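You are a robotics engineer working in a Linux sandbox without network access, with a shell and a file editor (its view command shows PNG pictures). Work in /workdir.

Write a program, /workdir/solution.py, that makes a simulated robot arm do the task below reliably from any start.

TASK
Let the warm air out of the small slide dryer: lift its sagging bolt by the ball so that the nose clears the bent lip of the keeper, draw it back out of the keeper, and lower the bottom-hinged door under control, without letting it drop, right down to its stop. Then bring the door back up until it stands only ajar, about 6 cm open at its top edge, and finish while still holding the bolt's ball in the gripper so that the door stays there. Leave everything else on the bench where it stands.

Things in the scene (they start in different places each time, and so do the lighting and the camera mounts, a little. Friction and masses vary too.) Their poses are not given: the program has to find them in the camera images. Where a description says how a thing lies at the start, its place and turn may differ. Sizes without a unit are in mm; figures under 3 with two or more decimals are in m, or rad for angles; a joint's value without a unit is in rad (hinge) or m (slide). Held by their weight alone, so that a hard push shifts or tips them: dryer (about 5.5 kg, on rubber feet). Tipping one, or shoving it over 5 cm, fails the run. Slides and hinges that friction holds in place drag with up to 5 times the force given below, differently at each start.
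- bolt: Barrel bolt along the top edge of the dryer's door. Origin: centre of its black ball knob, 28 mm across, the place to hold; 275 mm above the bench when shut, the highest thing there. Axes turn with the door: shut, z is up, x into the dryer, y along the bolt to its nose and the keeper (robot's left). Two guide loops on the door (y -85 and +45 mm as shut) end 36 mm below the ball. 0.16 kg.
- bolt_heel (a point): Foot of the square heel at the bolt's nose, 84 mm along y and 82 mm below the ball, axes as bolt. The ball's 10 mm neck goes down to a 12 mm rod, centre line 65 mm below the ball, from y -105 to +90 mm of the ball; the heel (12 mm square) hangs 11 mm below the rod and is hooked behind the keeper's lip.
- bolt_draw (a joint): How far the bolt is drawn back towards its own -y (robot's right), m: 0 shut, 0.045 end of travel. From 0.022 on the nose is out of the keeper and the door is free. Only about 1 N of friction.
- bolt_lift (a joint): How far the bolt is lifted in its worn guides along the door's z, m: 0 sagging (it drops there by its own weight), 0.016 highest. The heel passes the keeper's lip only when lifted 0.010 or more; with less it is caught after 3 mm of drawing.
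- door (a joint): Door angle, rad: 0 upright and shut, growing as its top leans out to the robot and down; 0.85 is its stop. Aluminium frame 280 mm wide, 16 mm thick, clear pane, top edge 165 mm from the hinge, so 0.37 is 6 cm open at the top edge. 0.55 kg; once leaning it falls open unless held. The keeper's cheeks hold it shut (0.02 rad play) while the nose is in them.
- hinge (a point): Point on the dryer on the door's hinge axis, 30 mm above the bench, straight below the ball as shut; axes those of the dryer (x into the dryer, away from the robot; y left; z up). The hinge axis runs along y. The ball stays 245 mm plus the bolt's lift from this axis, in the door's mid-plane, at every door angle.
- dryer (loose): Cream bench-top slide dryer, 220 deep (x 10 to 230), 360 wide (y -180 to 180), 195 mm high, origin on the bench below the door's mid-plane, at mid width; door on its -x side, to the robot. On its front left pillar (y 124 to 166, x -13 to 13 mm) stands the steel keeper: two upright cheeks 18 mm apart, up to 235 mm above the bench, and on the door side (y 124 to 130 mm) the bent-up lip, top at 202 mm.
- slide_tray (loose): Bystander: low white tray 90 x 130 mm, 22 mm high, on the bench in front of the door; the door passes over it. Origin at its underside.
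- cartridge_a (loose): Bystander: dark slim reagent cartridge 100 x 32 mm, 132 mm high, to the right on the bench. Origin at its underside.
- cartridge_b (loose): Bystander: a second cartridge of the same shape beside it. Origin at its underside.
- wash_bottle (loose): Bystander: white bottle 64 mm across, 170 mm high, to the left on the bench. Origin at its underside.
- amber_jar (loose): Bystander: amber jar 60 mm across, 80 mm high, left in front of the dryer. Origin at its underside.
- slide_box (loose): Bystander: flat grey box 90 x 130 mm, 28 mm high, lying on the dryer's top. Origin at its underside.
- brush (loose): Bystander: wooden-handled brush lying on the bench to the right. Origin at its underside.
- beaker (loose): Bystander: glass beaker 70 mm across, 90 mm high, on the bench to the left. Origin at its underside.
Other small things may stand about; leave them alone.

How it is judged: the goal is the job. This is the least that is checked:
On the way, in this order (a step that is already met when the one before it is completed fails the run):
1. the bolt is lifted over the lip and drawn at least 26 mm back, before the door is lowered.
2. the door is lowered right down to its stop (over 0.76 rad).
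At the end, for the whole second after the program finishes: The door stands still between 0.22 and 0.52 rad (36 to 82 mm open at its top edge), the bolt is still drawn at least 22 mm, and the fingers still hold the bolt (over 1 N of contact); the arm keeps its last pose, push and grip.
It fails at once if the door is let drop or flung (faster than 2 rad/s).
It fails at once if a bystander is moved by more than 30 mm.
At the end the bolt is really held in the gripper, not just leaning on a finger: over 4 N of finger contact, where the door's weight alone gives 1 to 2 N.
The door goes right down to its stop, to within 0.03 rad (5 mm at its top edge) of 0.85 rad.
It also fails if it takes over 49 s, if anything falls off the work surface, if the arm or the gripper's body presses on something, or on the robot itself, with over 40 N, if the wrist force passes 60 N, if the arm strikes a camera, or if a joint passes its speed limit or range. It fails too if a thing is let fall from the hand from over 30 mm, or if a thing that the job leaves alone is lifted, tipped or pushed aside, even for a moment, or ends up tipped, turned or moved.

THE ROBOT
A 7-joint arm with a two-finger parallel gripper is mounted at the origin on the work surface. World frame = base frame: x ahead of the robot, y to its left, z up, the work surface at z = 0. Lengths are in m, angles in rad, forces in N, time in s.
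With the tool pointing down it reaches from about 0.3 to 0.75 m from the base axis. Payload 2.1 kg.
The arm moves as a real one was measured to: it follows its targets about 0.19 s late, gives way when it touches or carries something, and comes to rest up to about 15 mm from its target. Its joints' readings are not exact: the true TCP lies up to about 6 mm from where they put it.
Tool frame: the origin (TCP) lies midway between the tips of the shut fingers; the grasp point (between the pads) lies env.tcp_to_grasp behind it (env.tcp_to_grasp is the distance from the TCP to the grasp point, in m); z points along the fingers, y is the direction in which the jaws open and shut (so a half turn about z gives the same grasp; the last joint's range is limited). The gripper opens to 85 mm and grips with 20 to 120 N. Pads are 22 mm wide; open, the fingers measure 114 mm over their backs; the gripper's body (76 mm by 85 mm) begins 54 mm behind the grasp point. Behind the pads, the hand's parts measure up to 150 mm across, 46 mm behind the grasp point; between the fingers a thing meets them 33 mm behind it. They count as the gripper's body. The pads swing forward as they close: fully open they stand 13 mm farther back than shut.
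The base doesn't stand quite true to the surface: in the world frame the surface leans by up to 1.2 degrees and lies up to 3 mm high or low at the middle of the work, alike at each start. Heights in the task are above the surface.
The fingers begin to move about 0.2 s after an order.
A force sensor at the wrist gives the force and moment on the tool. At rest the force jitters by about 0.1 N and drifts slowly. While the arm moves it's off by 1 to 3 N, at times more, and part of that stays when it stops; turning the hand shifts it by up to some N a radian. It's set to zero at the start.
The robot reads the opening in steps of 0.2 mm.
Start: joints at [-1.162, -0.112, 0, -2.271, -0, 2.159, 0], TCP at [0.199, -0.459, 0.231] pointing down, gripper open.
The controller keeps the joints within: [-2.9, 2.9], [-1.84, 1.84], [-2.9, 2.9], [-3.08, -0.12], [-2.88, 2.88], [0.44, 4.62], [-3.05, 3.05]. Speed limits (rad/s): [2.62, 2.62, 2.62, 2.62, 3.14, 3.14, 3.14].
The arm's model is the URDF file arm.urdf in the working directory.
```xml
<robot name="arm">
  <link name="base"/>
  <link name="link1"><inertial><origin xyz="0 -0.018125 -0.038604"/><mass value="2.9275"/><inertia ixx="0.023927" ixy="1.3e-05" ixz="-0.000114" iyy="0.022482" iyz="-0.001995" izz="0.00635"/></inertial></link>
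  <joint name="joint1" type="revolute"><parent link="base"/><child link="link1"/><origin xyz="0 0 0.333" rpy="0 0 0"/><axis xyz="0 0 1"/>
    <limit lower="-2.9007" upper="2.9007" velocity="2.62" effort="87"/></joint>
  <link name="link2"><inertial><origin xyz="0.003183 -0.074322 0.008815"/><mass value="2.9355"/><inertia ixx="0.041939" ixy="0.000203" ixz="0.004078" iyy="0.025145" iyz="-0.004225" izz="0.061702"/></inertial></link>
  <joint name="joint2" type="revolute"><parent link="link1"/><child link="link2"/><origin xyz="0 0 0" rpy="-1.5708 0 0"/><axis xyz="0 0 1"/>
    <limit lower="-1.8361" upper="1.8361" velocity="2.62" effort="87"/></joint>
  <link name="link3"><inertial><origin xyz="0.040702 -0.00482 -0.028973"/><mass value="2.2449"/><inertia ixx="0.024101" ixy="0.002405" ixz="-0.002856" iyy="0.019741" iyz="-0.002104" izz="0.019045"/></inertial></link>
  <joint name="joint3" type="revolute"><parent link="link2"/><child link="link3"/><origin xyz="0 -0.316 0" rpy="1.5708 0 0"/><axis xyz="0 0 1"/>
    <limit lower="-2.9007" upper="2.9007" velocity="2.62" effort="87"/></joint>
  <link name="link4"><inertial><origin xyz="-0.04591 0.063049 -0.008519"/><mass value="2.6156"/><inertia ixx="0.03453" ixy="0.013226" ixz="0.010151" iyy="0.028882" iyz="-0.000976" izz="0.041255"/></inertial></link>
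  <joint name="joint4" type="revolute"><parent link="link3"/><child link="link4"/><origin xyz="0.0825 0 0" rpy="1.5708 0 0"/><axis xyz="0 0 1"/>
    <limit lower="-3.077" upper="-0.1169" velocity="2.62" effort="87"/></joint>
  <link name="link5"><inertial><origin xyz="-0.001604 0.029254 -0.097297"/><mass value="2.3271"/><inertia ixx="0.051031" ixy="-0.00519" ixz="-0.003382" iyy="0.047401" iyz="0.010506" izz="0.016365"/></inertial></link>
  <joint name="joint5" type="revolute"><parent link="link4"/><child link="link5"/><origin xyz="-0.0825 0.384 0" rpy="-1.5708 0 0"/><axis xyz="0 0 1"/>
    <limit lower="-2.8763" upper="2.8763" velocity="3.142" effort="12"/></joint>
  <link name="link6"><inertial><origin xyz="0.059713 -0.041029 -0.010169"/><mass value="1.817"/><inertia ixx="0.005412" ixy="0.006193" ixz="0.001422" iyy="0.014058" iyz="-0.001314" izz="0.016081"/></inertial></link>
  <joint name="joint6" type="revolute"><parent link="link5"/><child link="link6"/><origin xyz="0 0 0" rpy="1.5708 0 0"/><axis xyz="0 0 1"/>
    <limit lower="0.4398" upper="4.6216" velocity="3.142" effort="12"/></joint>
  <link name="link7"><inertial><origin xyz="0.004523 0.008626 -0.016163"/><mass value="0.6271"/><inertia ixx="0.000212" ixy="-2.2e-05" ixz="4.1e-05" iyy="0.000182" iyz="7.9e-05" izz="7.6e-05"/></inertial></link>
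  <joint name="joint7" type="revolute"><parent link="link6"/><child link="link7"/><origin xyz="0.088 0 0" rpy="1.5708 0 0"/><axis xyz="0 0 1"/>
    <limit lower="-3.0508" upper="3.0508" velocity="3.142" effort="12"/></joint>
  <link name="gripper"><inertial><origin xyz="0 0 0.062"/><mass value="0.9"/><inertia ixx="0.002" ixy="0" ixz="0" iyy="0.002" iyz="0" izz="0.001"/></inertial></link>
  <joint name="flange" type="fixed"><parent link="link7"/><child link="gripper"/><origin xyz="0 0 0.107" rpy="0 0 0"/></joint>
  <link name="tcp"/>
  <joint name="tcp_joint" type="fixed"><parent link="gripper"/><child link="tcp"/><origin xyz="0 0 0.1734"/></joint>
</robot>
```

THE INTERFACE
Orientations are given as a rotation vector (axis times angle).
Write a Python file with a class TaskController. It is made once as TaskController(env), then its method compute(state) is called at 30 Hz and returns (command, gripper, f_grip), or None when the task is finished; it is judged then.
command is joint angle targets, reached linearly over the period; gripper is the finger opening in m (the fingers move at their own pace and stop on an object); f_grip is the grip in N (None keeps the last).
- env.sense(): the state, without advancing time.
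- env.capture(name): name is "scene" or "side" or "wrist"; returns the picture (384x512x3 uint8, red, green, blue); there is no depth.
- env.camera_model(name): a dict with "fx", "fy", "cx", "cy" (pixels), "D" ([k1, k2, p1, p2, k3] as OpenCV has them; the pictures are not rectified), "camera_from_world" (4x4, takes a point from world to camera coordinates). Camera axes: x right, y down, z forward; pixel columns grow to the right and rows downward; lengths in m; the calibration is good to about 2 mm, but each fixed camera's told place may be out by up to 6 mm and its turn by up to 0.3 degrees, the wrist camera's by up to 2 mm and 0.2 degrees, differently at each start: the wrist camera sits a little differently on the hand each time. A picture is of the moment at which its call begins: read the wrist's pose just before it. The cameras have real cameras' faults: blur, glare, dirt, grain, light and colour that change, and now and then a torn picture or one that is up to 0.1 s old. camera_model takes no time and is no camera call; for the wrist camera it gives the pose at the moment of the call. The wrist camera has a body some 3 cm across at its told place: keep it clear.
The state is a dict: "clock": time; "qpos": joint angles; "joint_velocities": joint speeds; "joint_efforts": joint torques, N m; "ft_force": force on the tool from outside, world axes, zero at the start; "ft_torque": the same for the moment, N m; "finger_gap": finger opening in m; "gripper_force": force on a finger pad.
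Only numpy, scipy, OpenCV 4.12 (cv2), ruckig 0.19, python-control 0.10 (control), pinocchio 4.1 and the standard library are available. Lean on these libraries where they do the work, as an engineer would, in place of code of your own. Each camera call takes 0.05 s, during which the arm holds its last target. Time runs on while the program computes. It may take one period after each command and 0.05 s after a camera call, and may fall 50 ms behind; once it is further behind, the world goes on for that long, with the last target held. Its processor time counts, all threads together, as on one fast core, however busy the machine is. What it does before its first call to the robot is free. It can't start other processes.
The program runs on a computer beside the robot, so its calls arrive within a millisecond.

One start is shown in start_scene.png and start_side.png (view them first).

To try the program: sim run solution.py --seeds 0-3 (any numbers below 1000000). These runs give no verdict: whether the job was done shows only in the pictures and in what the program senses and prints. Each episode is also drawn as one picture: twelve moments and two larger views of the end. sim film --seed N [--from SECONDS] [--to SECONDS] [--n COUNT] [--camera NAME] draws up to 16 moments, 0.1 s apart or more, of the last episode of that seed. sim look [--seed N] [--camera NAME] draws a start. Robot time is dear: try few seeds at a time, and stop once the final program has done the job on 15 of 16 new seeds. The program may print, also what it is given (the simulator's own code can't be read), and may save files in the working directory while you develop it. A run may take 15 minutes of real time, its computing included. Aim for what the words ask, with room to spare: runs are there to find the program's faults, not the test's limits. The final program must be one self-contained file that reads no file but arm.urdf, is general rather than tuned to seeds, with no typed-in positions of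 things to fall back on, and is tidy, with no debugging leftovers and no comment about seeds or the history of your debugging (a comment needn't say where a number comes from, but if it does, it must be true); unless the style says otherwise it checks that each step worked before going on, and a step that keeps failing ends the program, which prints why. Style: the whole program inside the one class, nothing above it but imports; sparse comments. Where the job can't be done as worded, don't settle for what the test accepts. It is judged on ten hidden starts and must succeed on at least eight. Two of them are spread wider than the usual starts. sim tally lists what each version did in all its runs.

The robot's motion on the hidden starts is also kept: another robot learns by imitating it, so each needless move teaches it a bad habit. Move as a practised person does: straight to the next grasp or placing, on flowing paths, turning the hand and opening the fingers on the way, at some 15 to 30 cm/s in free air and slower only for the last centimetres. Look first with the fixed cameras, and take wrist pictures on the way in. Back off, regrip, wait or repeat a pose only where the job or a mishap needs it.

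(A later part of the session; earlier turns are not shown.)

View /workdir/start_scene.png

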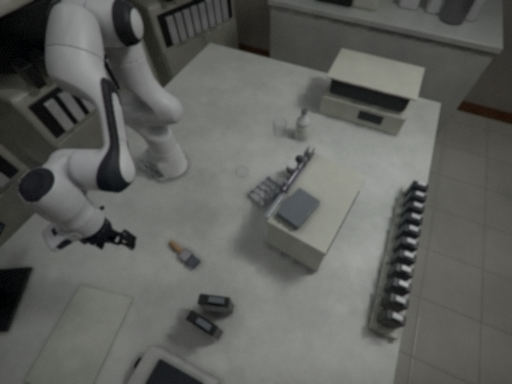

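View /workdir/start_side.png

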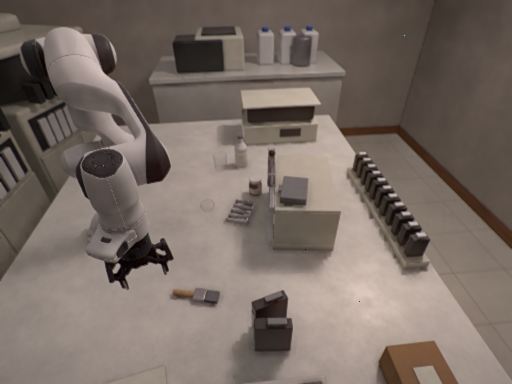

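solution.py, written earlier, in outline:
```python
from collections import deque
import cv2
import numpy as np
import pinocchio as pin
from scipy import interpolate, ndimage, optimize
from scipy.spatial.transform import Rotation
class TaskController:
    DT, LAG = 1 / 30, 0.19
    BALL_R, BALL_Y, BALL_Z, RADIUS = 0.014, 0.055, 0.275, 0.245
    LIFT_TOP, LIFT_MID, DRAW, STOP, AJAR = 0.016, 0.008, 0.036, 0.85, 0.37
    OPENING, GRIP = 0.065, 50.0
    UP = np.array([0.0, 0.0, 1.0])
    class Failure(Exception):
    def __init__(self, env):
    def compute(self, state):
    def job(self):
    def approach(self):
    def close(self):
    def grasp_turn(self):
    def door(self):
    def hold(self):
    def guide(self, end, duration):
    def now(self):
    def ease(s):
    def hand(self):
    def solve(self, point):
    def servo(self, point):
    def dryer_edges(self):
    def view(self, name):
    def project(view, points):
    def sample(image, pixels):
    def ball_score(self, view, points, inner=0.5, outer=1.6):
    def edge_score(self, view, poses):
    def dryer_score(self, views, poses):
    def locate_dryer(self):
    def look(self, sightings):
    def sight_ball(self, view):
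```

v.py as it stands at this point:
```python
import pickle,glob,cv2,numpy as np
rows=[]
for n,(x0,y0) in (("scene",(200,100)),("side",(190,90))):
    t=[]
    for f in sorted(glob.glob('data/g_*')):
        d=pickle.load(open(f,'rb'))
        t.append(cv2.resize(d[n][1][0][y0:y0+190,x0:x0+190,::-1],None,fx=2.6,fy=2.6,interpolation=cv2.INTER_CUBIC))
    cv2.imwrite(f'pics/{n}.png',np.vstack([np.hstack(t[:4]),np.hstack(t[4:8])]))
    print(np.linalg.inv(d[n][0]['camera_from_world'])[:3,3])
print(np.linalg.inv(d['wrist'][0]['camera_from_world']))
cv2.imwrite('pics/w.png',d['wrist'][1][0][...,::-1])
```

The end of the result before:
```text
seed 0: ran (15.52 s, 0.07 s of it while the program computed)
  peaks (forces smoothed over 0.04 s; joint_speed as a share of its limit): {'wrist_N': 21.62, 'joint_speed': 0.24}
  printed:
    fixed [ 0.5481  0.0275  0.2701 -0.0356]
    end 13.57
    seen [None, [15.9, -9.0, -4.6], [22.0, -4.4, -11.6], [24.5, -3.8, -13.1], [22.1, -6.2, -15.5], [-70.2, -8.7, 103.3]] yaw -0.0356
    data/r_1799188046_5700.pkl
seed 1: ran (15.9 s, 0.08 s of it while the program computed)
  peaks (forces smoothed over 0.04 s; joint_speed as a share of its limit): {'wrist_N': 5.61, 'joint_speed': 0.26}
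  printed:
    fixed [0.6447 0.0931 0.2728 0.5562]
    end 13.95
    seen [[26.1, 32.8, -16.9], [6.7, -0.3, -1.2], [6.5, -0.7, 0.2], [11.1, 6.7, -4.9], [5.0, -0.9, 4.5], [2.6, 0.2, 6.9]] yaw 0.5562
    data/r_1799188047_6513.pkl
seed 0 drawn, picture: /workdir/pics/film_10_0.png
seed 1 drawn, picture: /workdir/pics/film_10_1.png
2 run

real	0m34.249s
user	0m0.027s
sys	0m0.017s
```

```bash
cd /workdir; cat > wv.py <<'E'
import pickle,sys,cv2,numpy as np
from solution import TaskController as T
rows=[]
for f in sys.argv[1:]:
    L=pickle.load(open(f,'rb')); t=[]
    W=[i for i in L['im'] if i[0]=='wrist']
    for k,(n,tt,m,im) in enumerate(W):
        im=im[...,::-1].copy(); eye=np.linalg.inv(m['camera_from_world'])[:3,3]
        for p,c in ((L['fix'][:3],(255,0,0)),((L['seen']+[None])[k],(0,0,255))):
            if p is not None: cv2.circle(im,tuple((T.project(m,p)*16).astype(int).tolist()),int(16*m['fx']*.014/np.linalg.norm(p-eye)),c,1,cv2.LINE_AA,4)
        cv2.putText(im,'%.2f'%tt,(5,20),0,.6,(0,255,255)); t.append(im)
    rows+=t+[0*im]*(-len(t)%4)
cv2.imwrite('pics/w.png',np.vstack([np.hstack(rows[i:i+4]) for i in range(0,len(rows),4)]))
E
cat > pl.py <<'E'
import pickle,sys,numpy as np,matplotlib; matplotlib.use('Agg'); import matplotlib.pyplot as plt, pinocchio as pin
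F=sys.argv[1:]; fig,A=plt.subplots(7,len(F),figsize=(min(20,9*len(F)),17),squeeze=False)
for a,f in zip(A.T,F):
    L=pickle.load(open(f,'rb')); g=lambda k:np.array([l[k] for l in L['log']]); t=g('clock'); R=pin.exp3(np.array([0,0,L['yaw']]))
    ref=np.array([np.interp(t-.19-1/30,t,c) for c in g('ref').T]).T
    a[0].plot(t,(g('p')-ref)@R*1e3); a[0].set_title('err mm '+f[-9:])
    a[1].plot(t,g('cmd')-g('q')); a[1].set_title('trim')
    a[2].plot(t,g('door')[:,0],t,g('goal')[:,0]); a[2].plot(t[1:],np.linalg.norm(np.diff(g('p'),axis=0),axis=1)/np.diff(t))
    a[3].plot(t,g('door')[:,1:]*1e3); a[3].plot(t,g('goal')[:,1:]*1e3,':'); a[3].plot(t,g('finger_gap')*1e3); a[3].plot(t,g('gripper_force'),'k',lw=.5); a[3].set_ylim(-5,70)
    Fd=g('ft_force')@R; th=g('door')[:,0]; a[4].plot(t,np.c_[Fd[:,0]*np.cos(th)+Fd[:,2]*np.sin(th),Fd[:,1],-Fd[:,0]*np.sin(th)+Fd[:,2]*np.cos(th)]); a[4].set_title('F closing, y, radial')
    a[5].plot(t,[pin.log3(l['R']@l['turn'].T)@R for l in L['log']]); a[5].set_title('rot err')
    qr=np.array([np.interp(t-.19-1/30,t,c) for c in g('cmd').T]).T; a[6].plot(t,qr-g('qpos')); a[6].set_title('cmd-q')
    for x in a: x.grid()
plt.tight_layout(); plt.savefig('pics/p.png',dpi=95)
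E
python wv.py data/r_*; python pl.py data/r_*
```

View /workdir/pics/w.png

View /workdir/pics/p.png

View /workdir/pics/film_10_1.png

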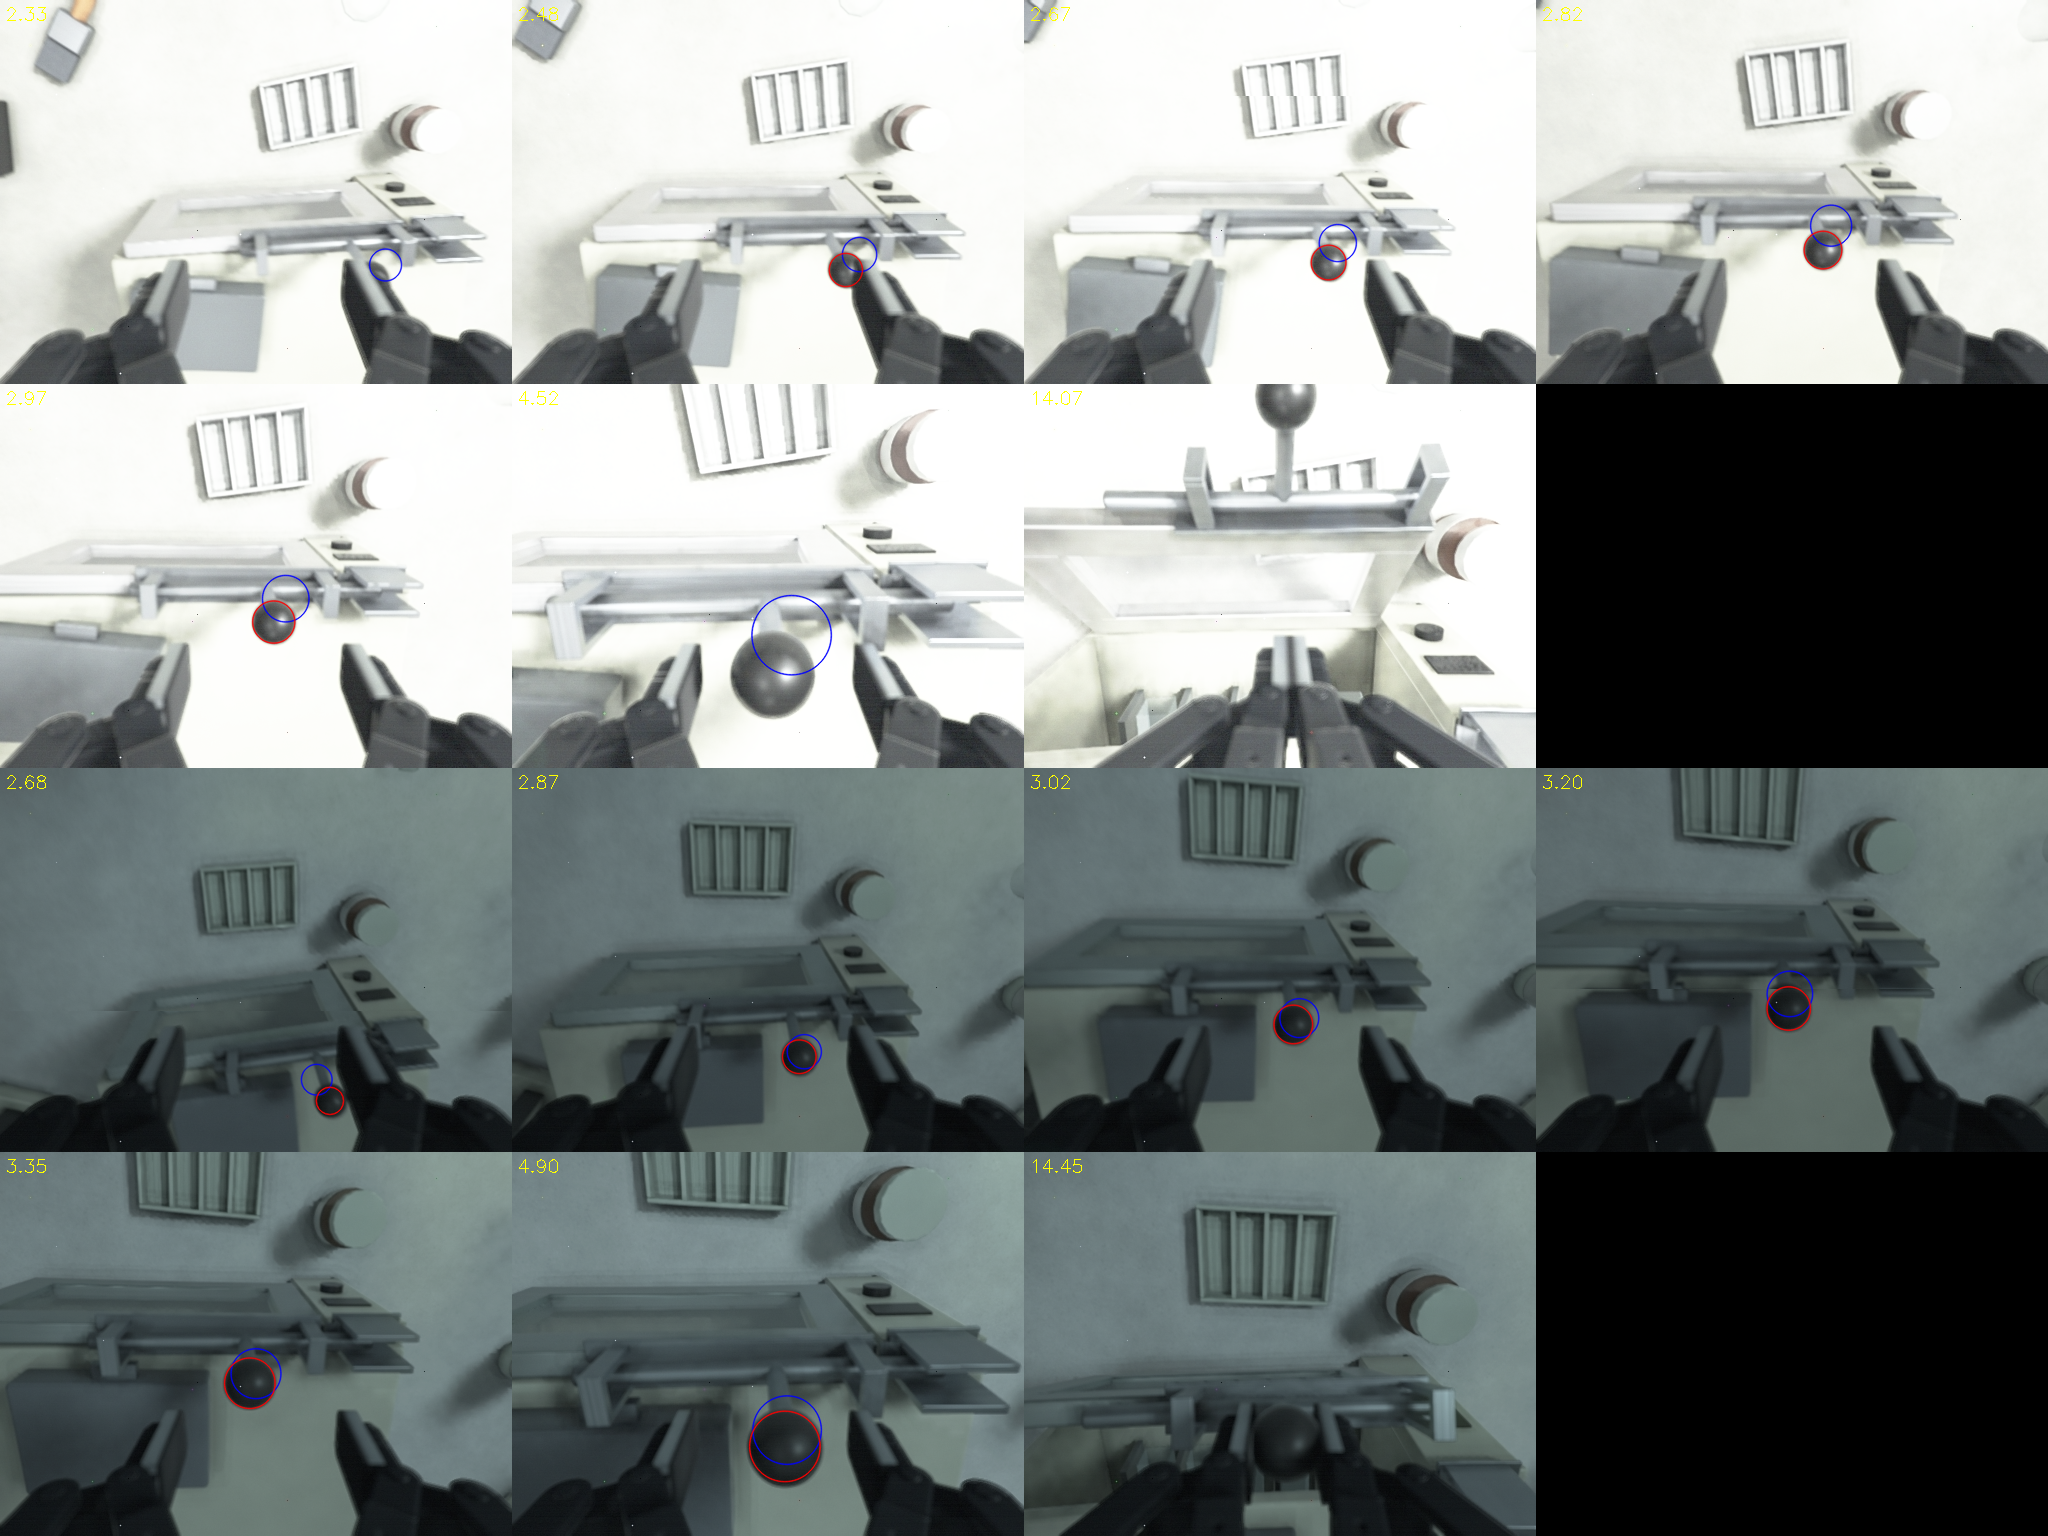

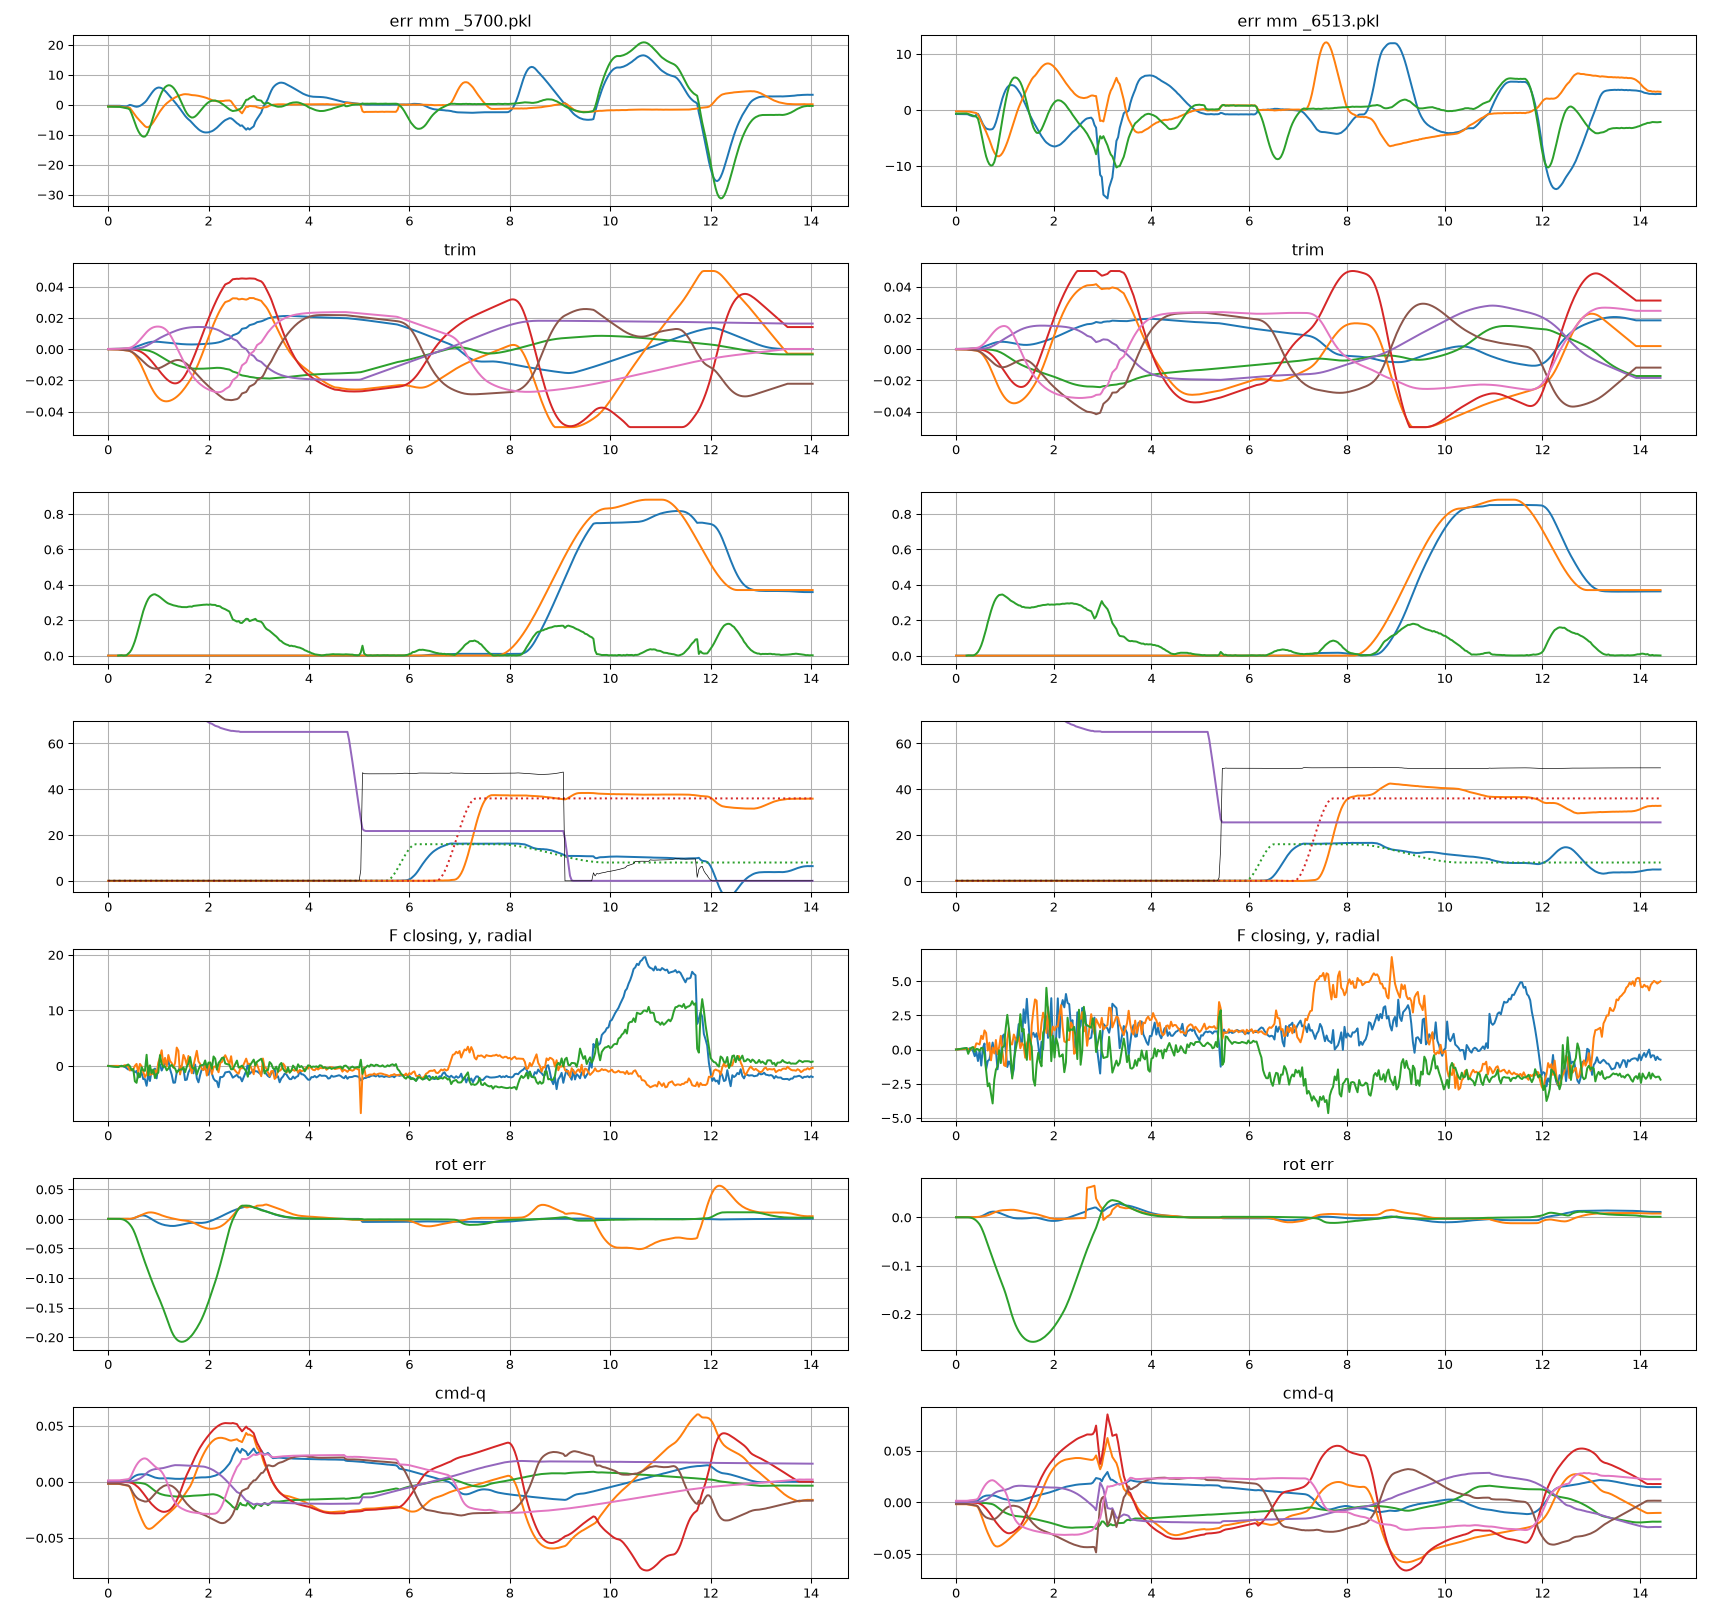

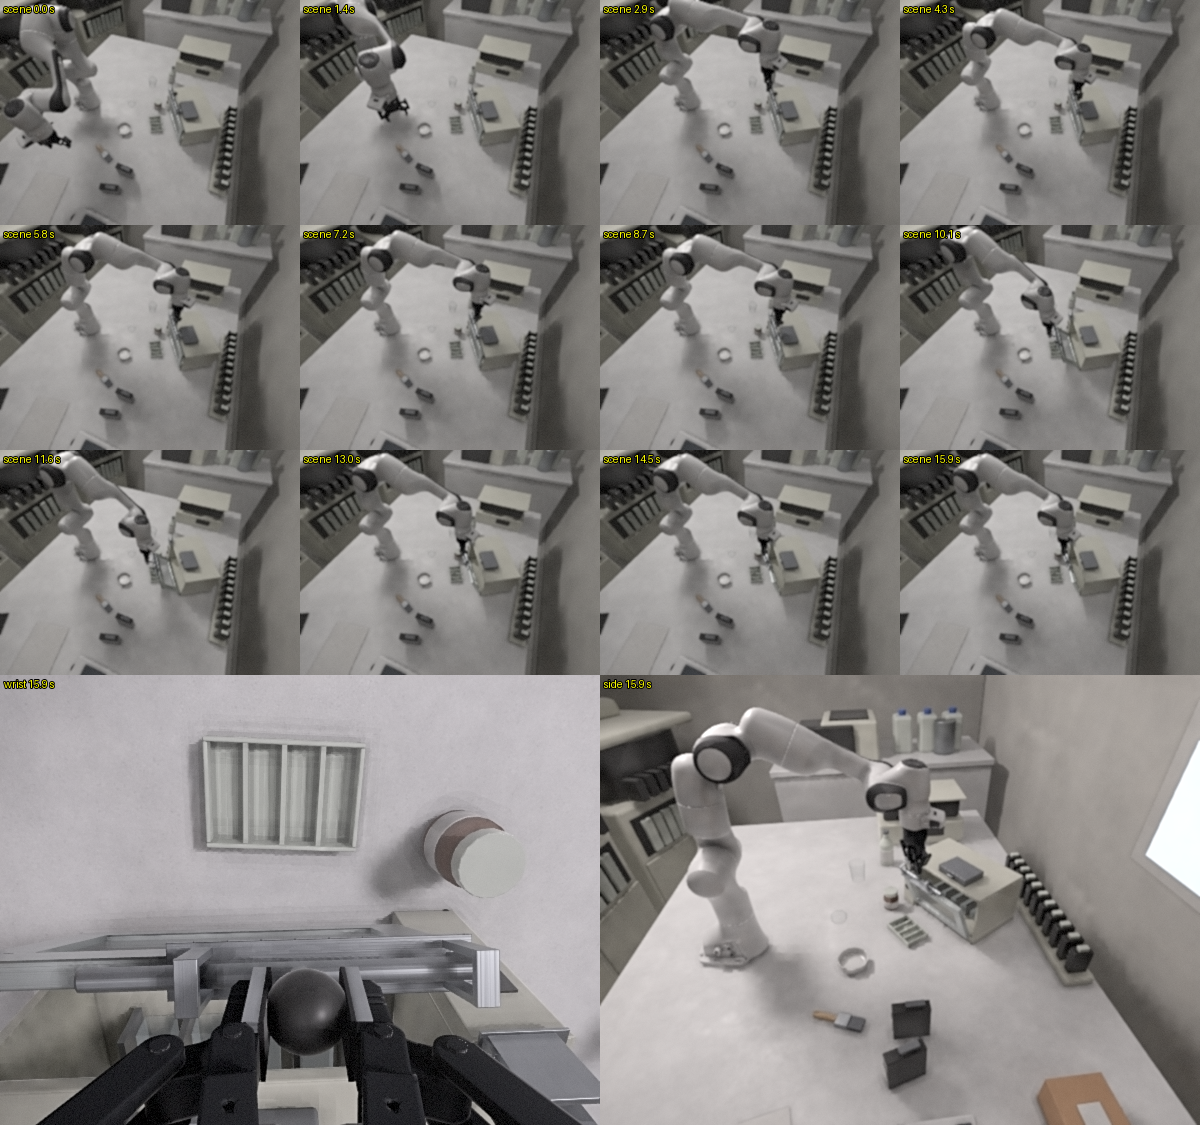

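```bash
cd /workdir; cat > id.py <<'E'
import pickle,glob,numpy as np,cv2
from scipy import ndimage,optimize
from solution import TaskController as T
np.set_printoptions(precision=4,suppress=True,linewidth=170)
Ls=[pickle.load(open(f,'rb')) for f in sorted(glob.glob('data/r_*'))]
for j in range(7):
  out=[]
  for d in (0,.02,.04,.06,.08,.1,.13):
    A=[];b=[]
    for L in Ls:
        g=lambda k:np.array([l[k] for l in L['log']]); t=g('clock'); v=g('joint_velocities')[:,j]; a=np.gradient(ndimage.gaussian_filter1d(v,1),t)
        e=np.interp(t-d,t+1/30,g('cmd')[:,j])-g('qpos')[:,j]; m=(abs(v)>.012)&(t<9.5)
        A.append(np.c_[v,np.sign(v),a,0*v+1][m]); b.append(e[m])
    A=np.vstack(A);b=np.hstack(b); x=np.linalg.lstsq(A,b)[0]; out.append((np.std(A@x-b),d,x))
  print(j,min(out,key=lambda o:o[0]))
class E:
    tcp_to_grasp=.0187
    def camera_model(s,n): return s.m
    def capture(s,n): return s.im
e=E(); c=T(e)
for L in Ls:
    g=lambda k:np.array([l[k] for l in L['log']]); t=g('clock')
    print('fix',L['fix'])
    for n,tt,m,im in L['im']:
        if n!='wrist':continue
        k=min(np.searchsorted(t,tt-1e-3),len(t)-1)
        e.m,e.im=m,im; c.ball=L['fix'][:3]+[.008,0,.003] if tt<10 else g('p')[k]; v=c.view(n); r=c.sight_ball(v)
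        if r is None: continue
        d=r-v['eye']; D=np.linalg.norm(d); p=v['eye']+d*(.275-v['eye'][2])/d[2]
        print(round(tt,2),r,'on plane',p,'rpx',round(357*.014/D,2),'bias',round(357*.014*(1/D-1/np.linalg.norm(p-v['eye'])),2),'tool',(r-g('p')[k])@g('R')[k])
E
python id.py
```

```text
0 (np.float64(0.004442804139056613), 0.04, array([0.1256, 0.0151, 0.001 , 0.0065]))
1 (np.float64(0.00852962858177572), 0.13, array([ 0.1324,  0.0124,  0.0093, -0.0065]))
2 (np.float64(0.004302806677987973), 0.13, array([ 0.1079,  0.0033,  0.0142, -0.0134]))
3 (np.float64(0.010689045993736032), 0.02, array([0.2245, 0.0251, 0.0169, 0.004 ]))
4 (np.float64(0.00246393177208466), 0.13, array([ 0.0255,  0.0171, -0.017 , -0.0024]))
5 (np.float64(0.009070906671581287), 0.1, array([ 0.0456,  0.0284,  0.0044, -0.0006]))
6 (np.float64(0.004954910156113716), 0.1, array([ 0.1092,  0.0195,  0.0011, -0.0012]))
fix [ 0.5481  0.0275  0.2701 -0.0356]
2.48 [0.5642 0.0186 0.2652] on plane [0.5583 0.0162 0.275 ] rpx 16.57 bias -0.67 tool [ 0.0679 -0.0587  0.1295]
2.67 [0.5702 0.0231 0.2584] on plane [0.5611 0.0204 0.275 ] rpx 17.36 bias -1.23 tool [ 0.0584 -0.0343  0.1239]
2.82 [0.5726 0.0237 0.2569] on plane [0.5635 0.0217 0.275 ] rpx 18.87 bias -1.57 tool [ 0.04   -0.0189  0.1096]
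2.97 [0.5699 0.0213 0.2552] on plane [0.5608 0.02   0.275 ] rpx 21.17 bias -2.16 tool [ 0.0201 -0.0079  0.088 ]
4.52 [0.5595 0.0205 0.2753] on plane [0.5597 0.0205 0.275 ] rpx 39.36 bias 0.1 tool [-0.0122  0.0021 -0.0185]
14.07 [ 0.4097 -0.0123  0.3823] on plane [ 0.2668 -0.0434  0.275 ] rpx 356.26 bias 326.38 tool [-0.0715  0.0009 -0.1327]
fix [0.6447 0.0931 0.2728 0.5562]
2.68 [0.6707 0.1258 0.2561] on plane [0.6572 0.113  0.275 ] rpx 13.67 bias -1.07 tool [ 0.1468 -0.0646  0.1524]
2.87 [0.6514 0.0928 0.2717] on plane [0.6495 0.0912 0.275 ] rpx 16.89 bias -0.24 tool [ 0.0803 -0.0211  0.1216]
3.02 [0.6516 0.0926 0.2725] on plane [0.6503 0.0916 0.275 ] rpx 19.27 bias -0.23 tool [ 0.0418 -0.0058  0.1031]
3.2 [0.656  0.0999 0.2677] on plane [0.6526 0.0975 0.275 ] rpx 21.71 bias -0.83 tool [0.0191 0.0059 0.0823]
3.35 [0.6497 0.0922 0.2772] on plane [0.6507 0.0928 0.275 ] rpx 25.3 bias 0.32 tool [0.0001 0.0072 0.0551]
4.9 [0.6473 0.0933 0.2797] on plane [0.6504 0.0956 0.275 ] rpx 35.27 bias 1.43 tool [-0.0026 -0.0027 -0.0074]
```

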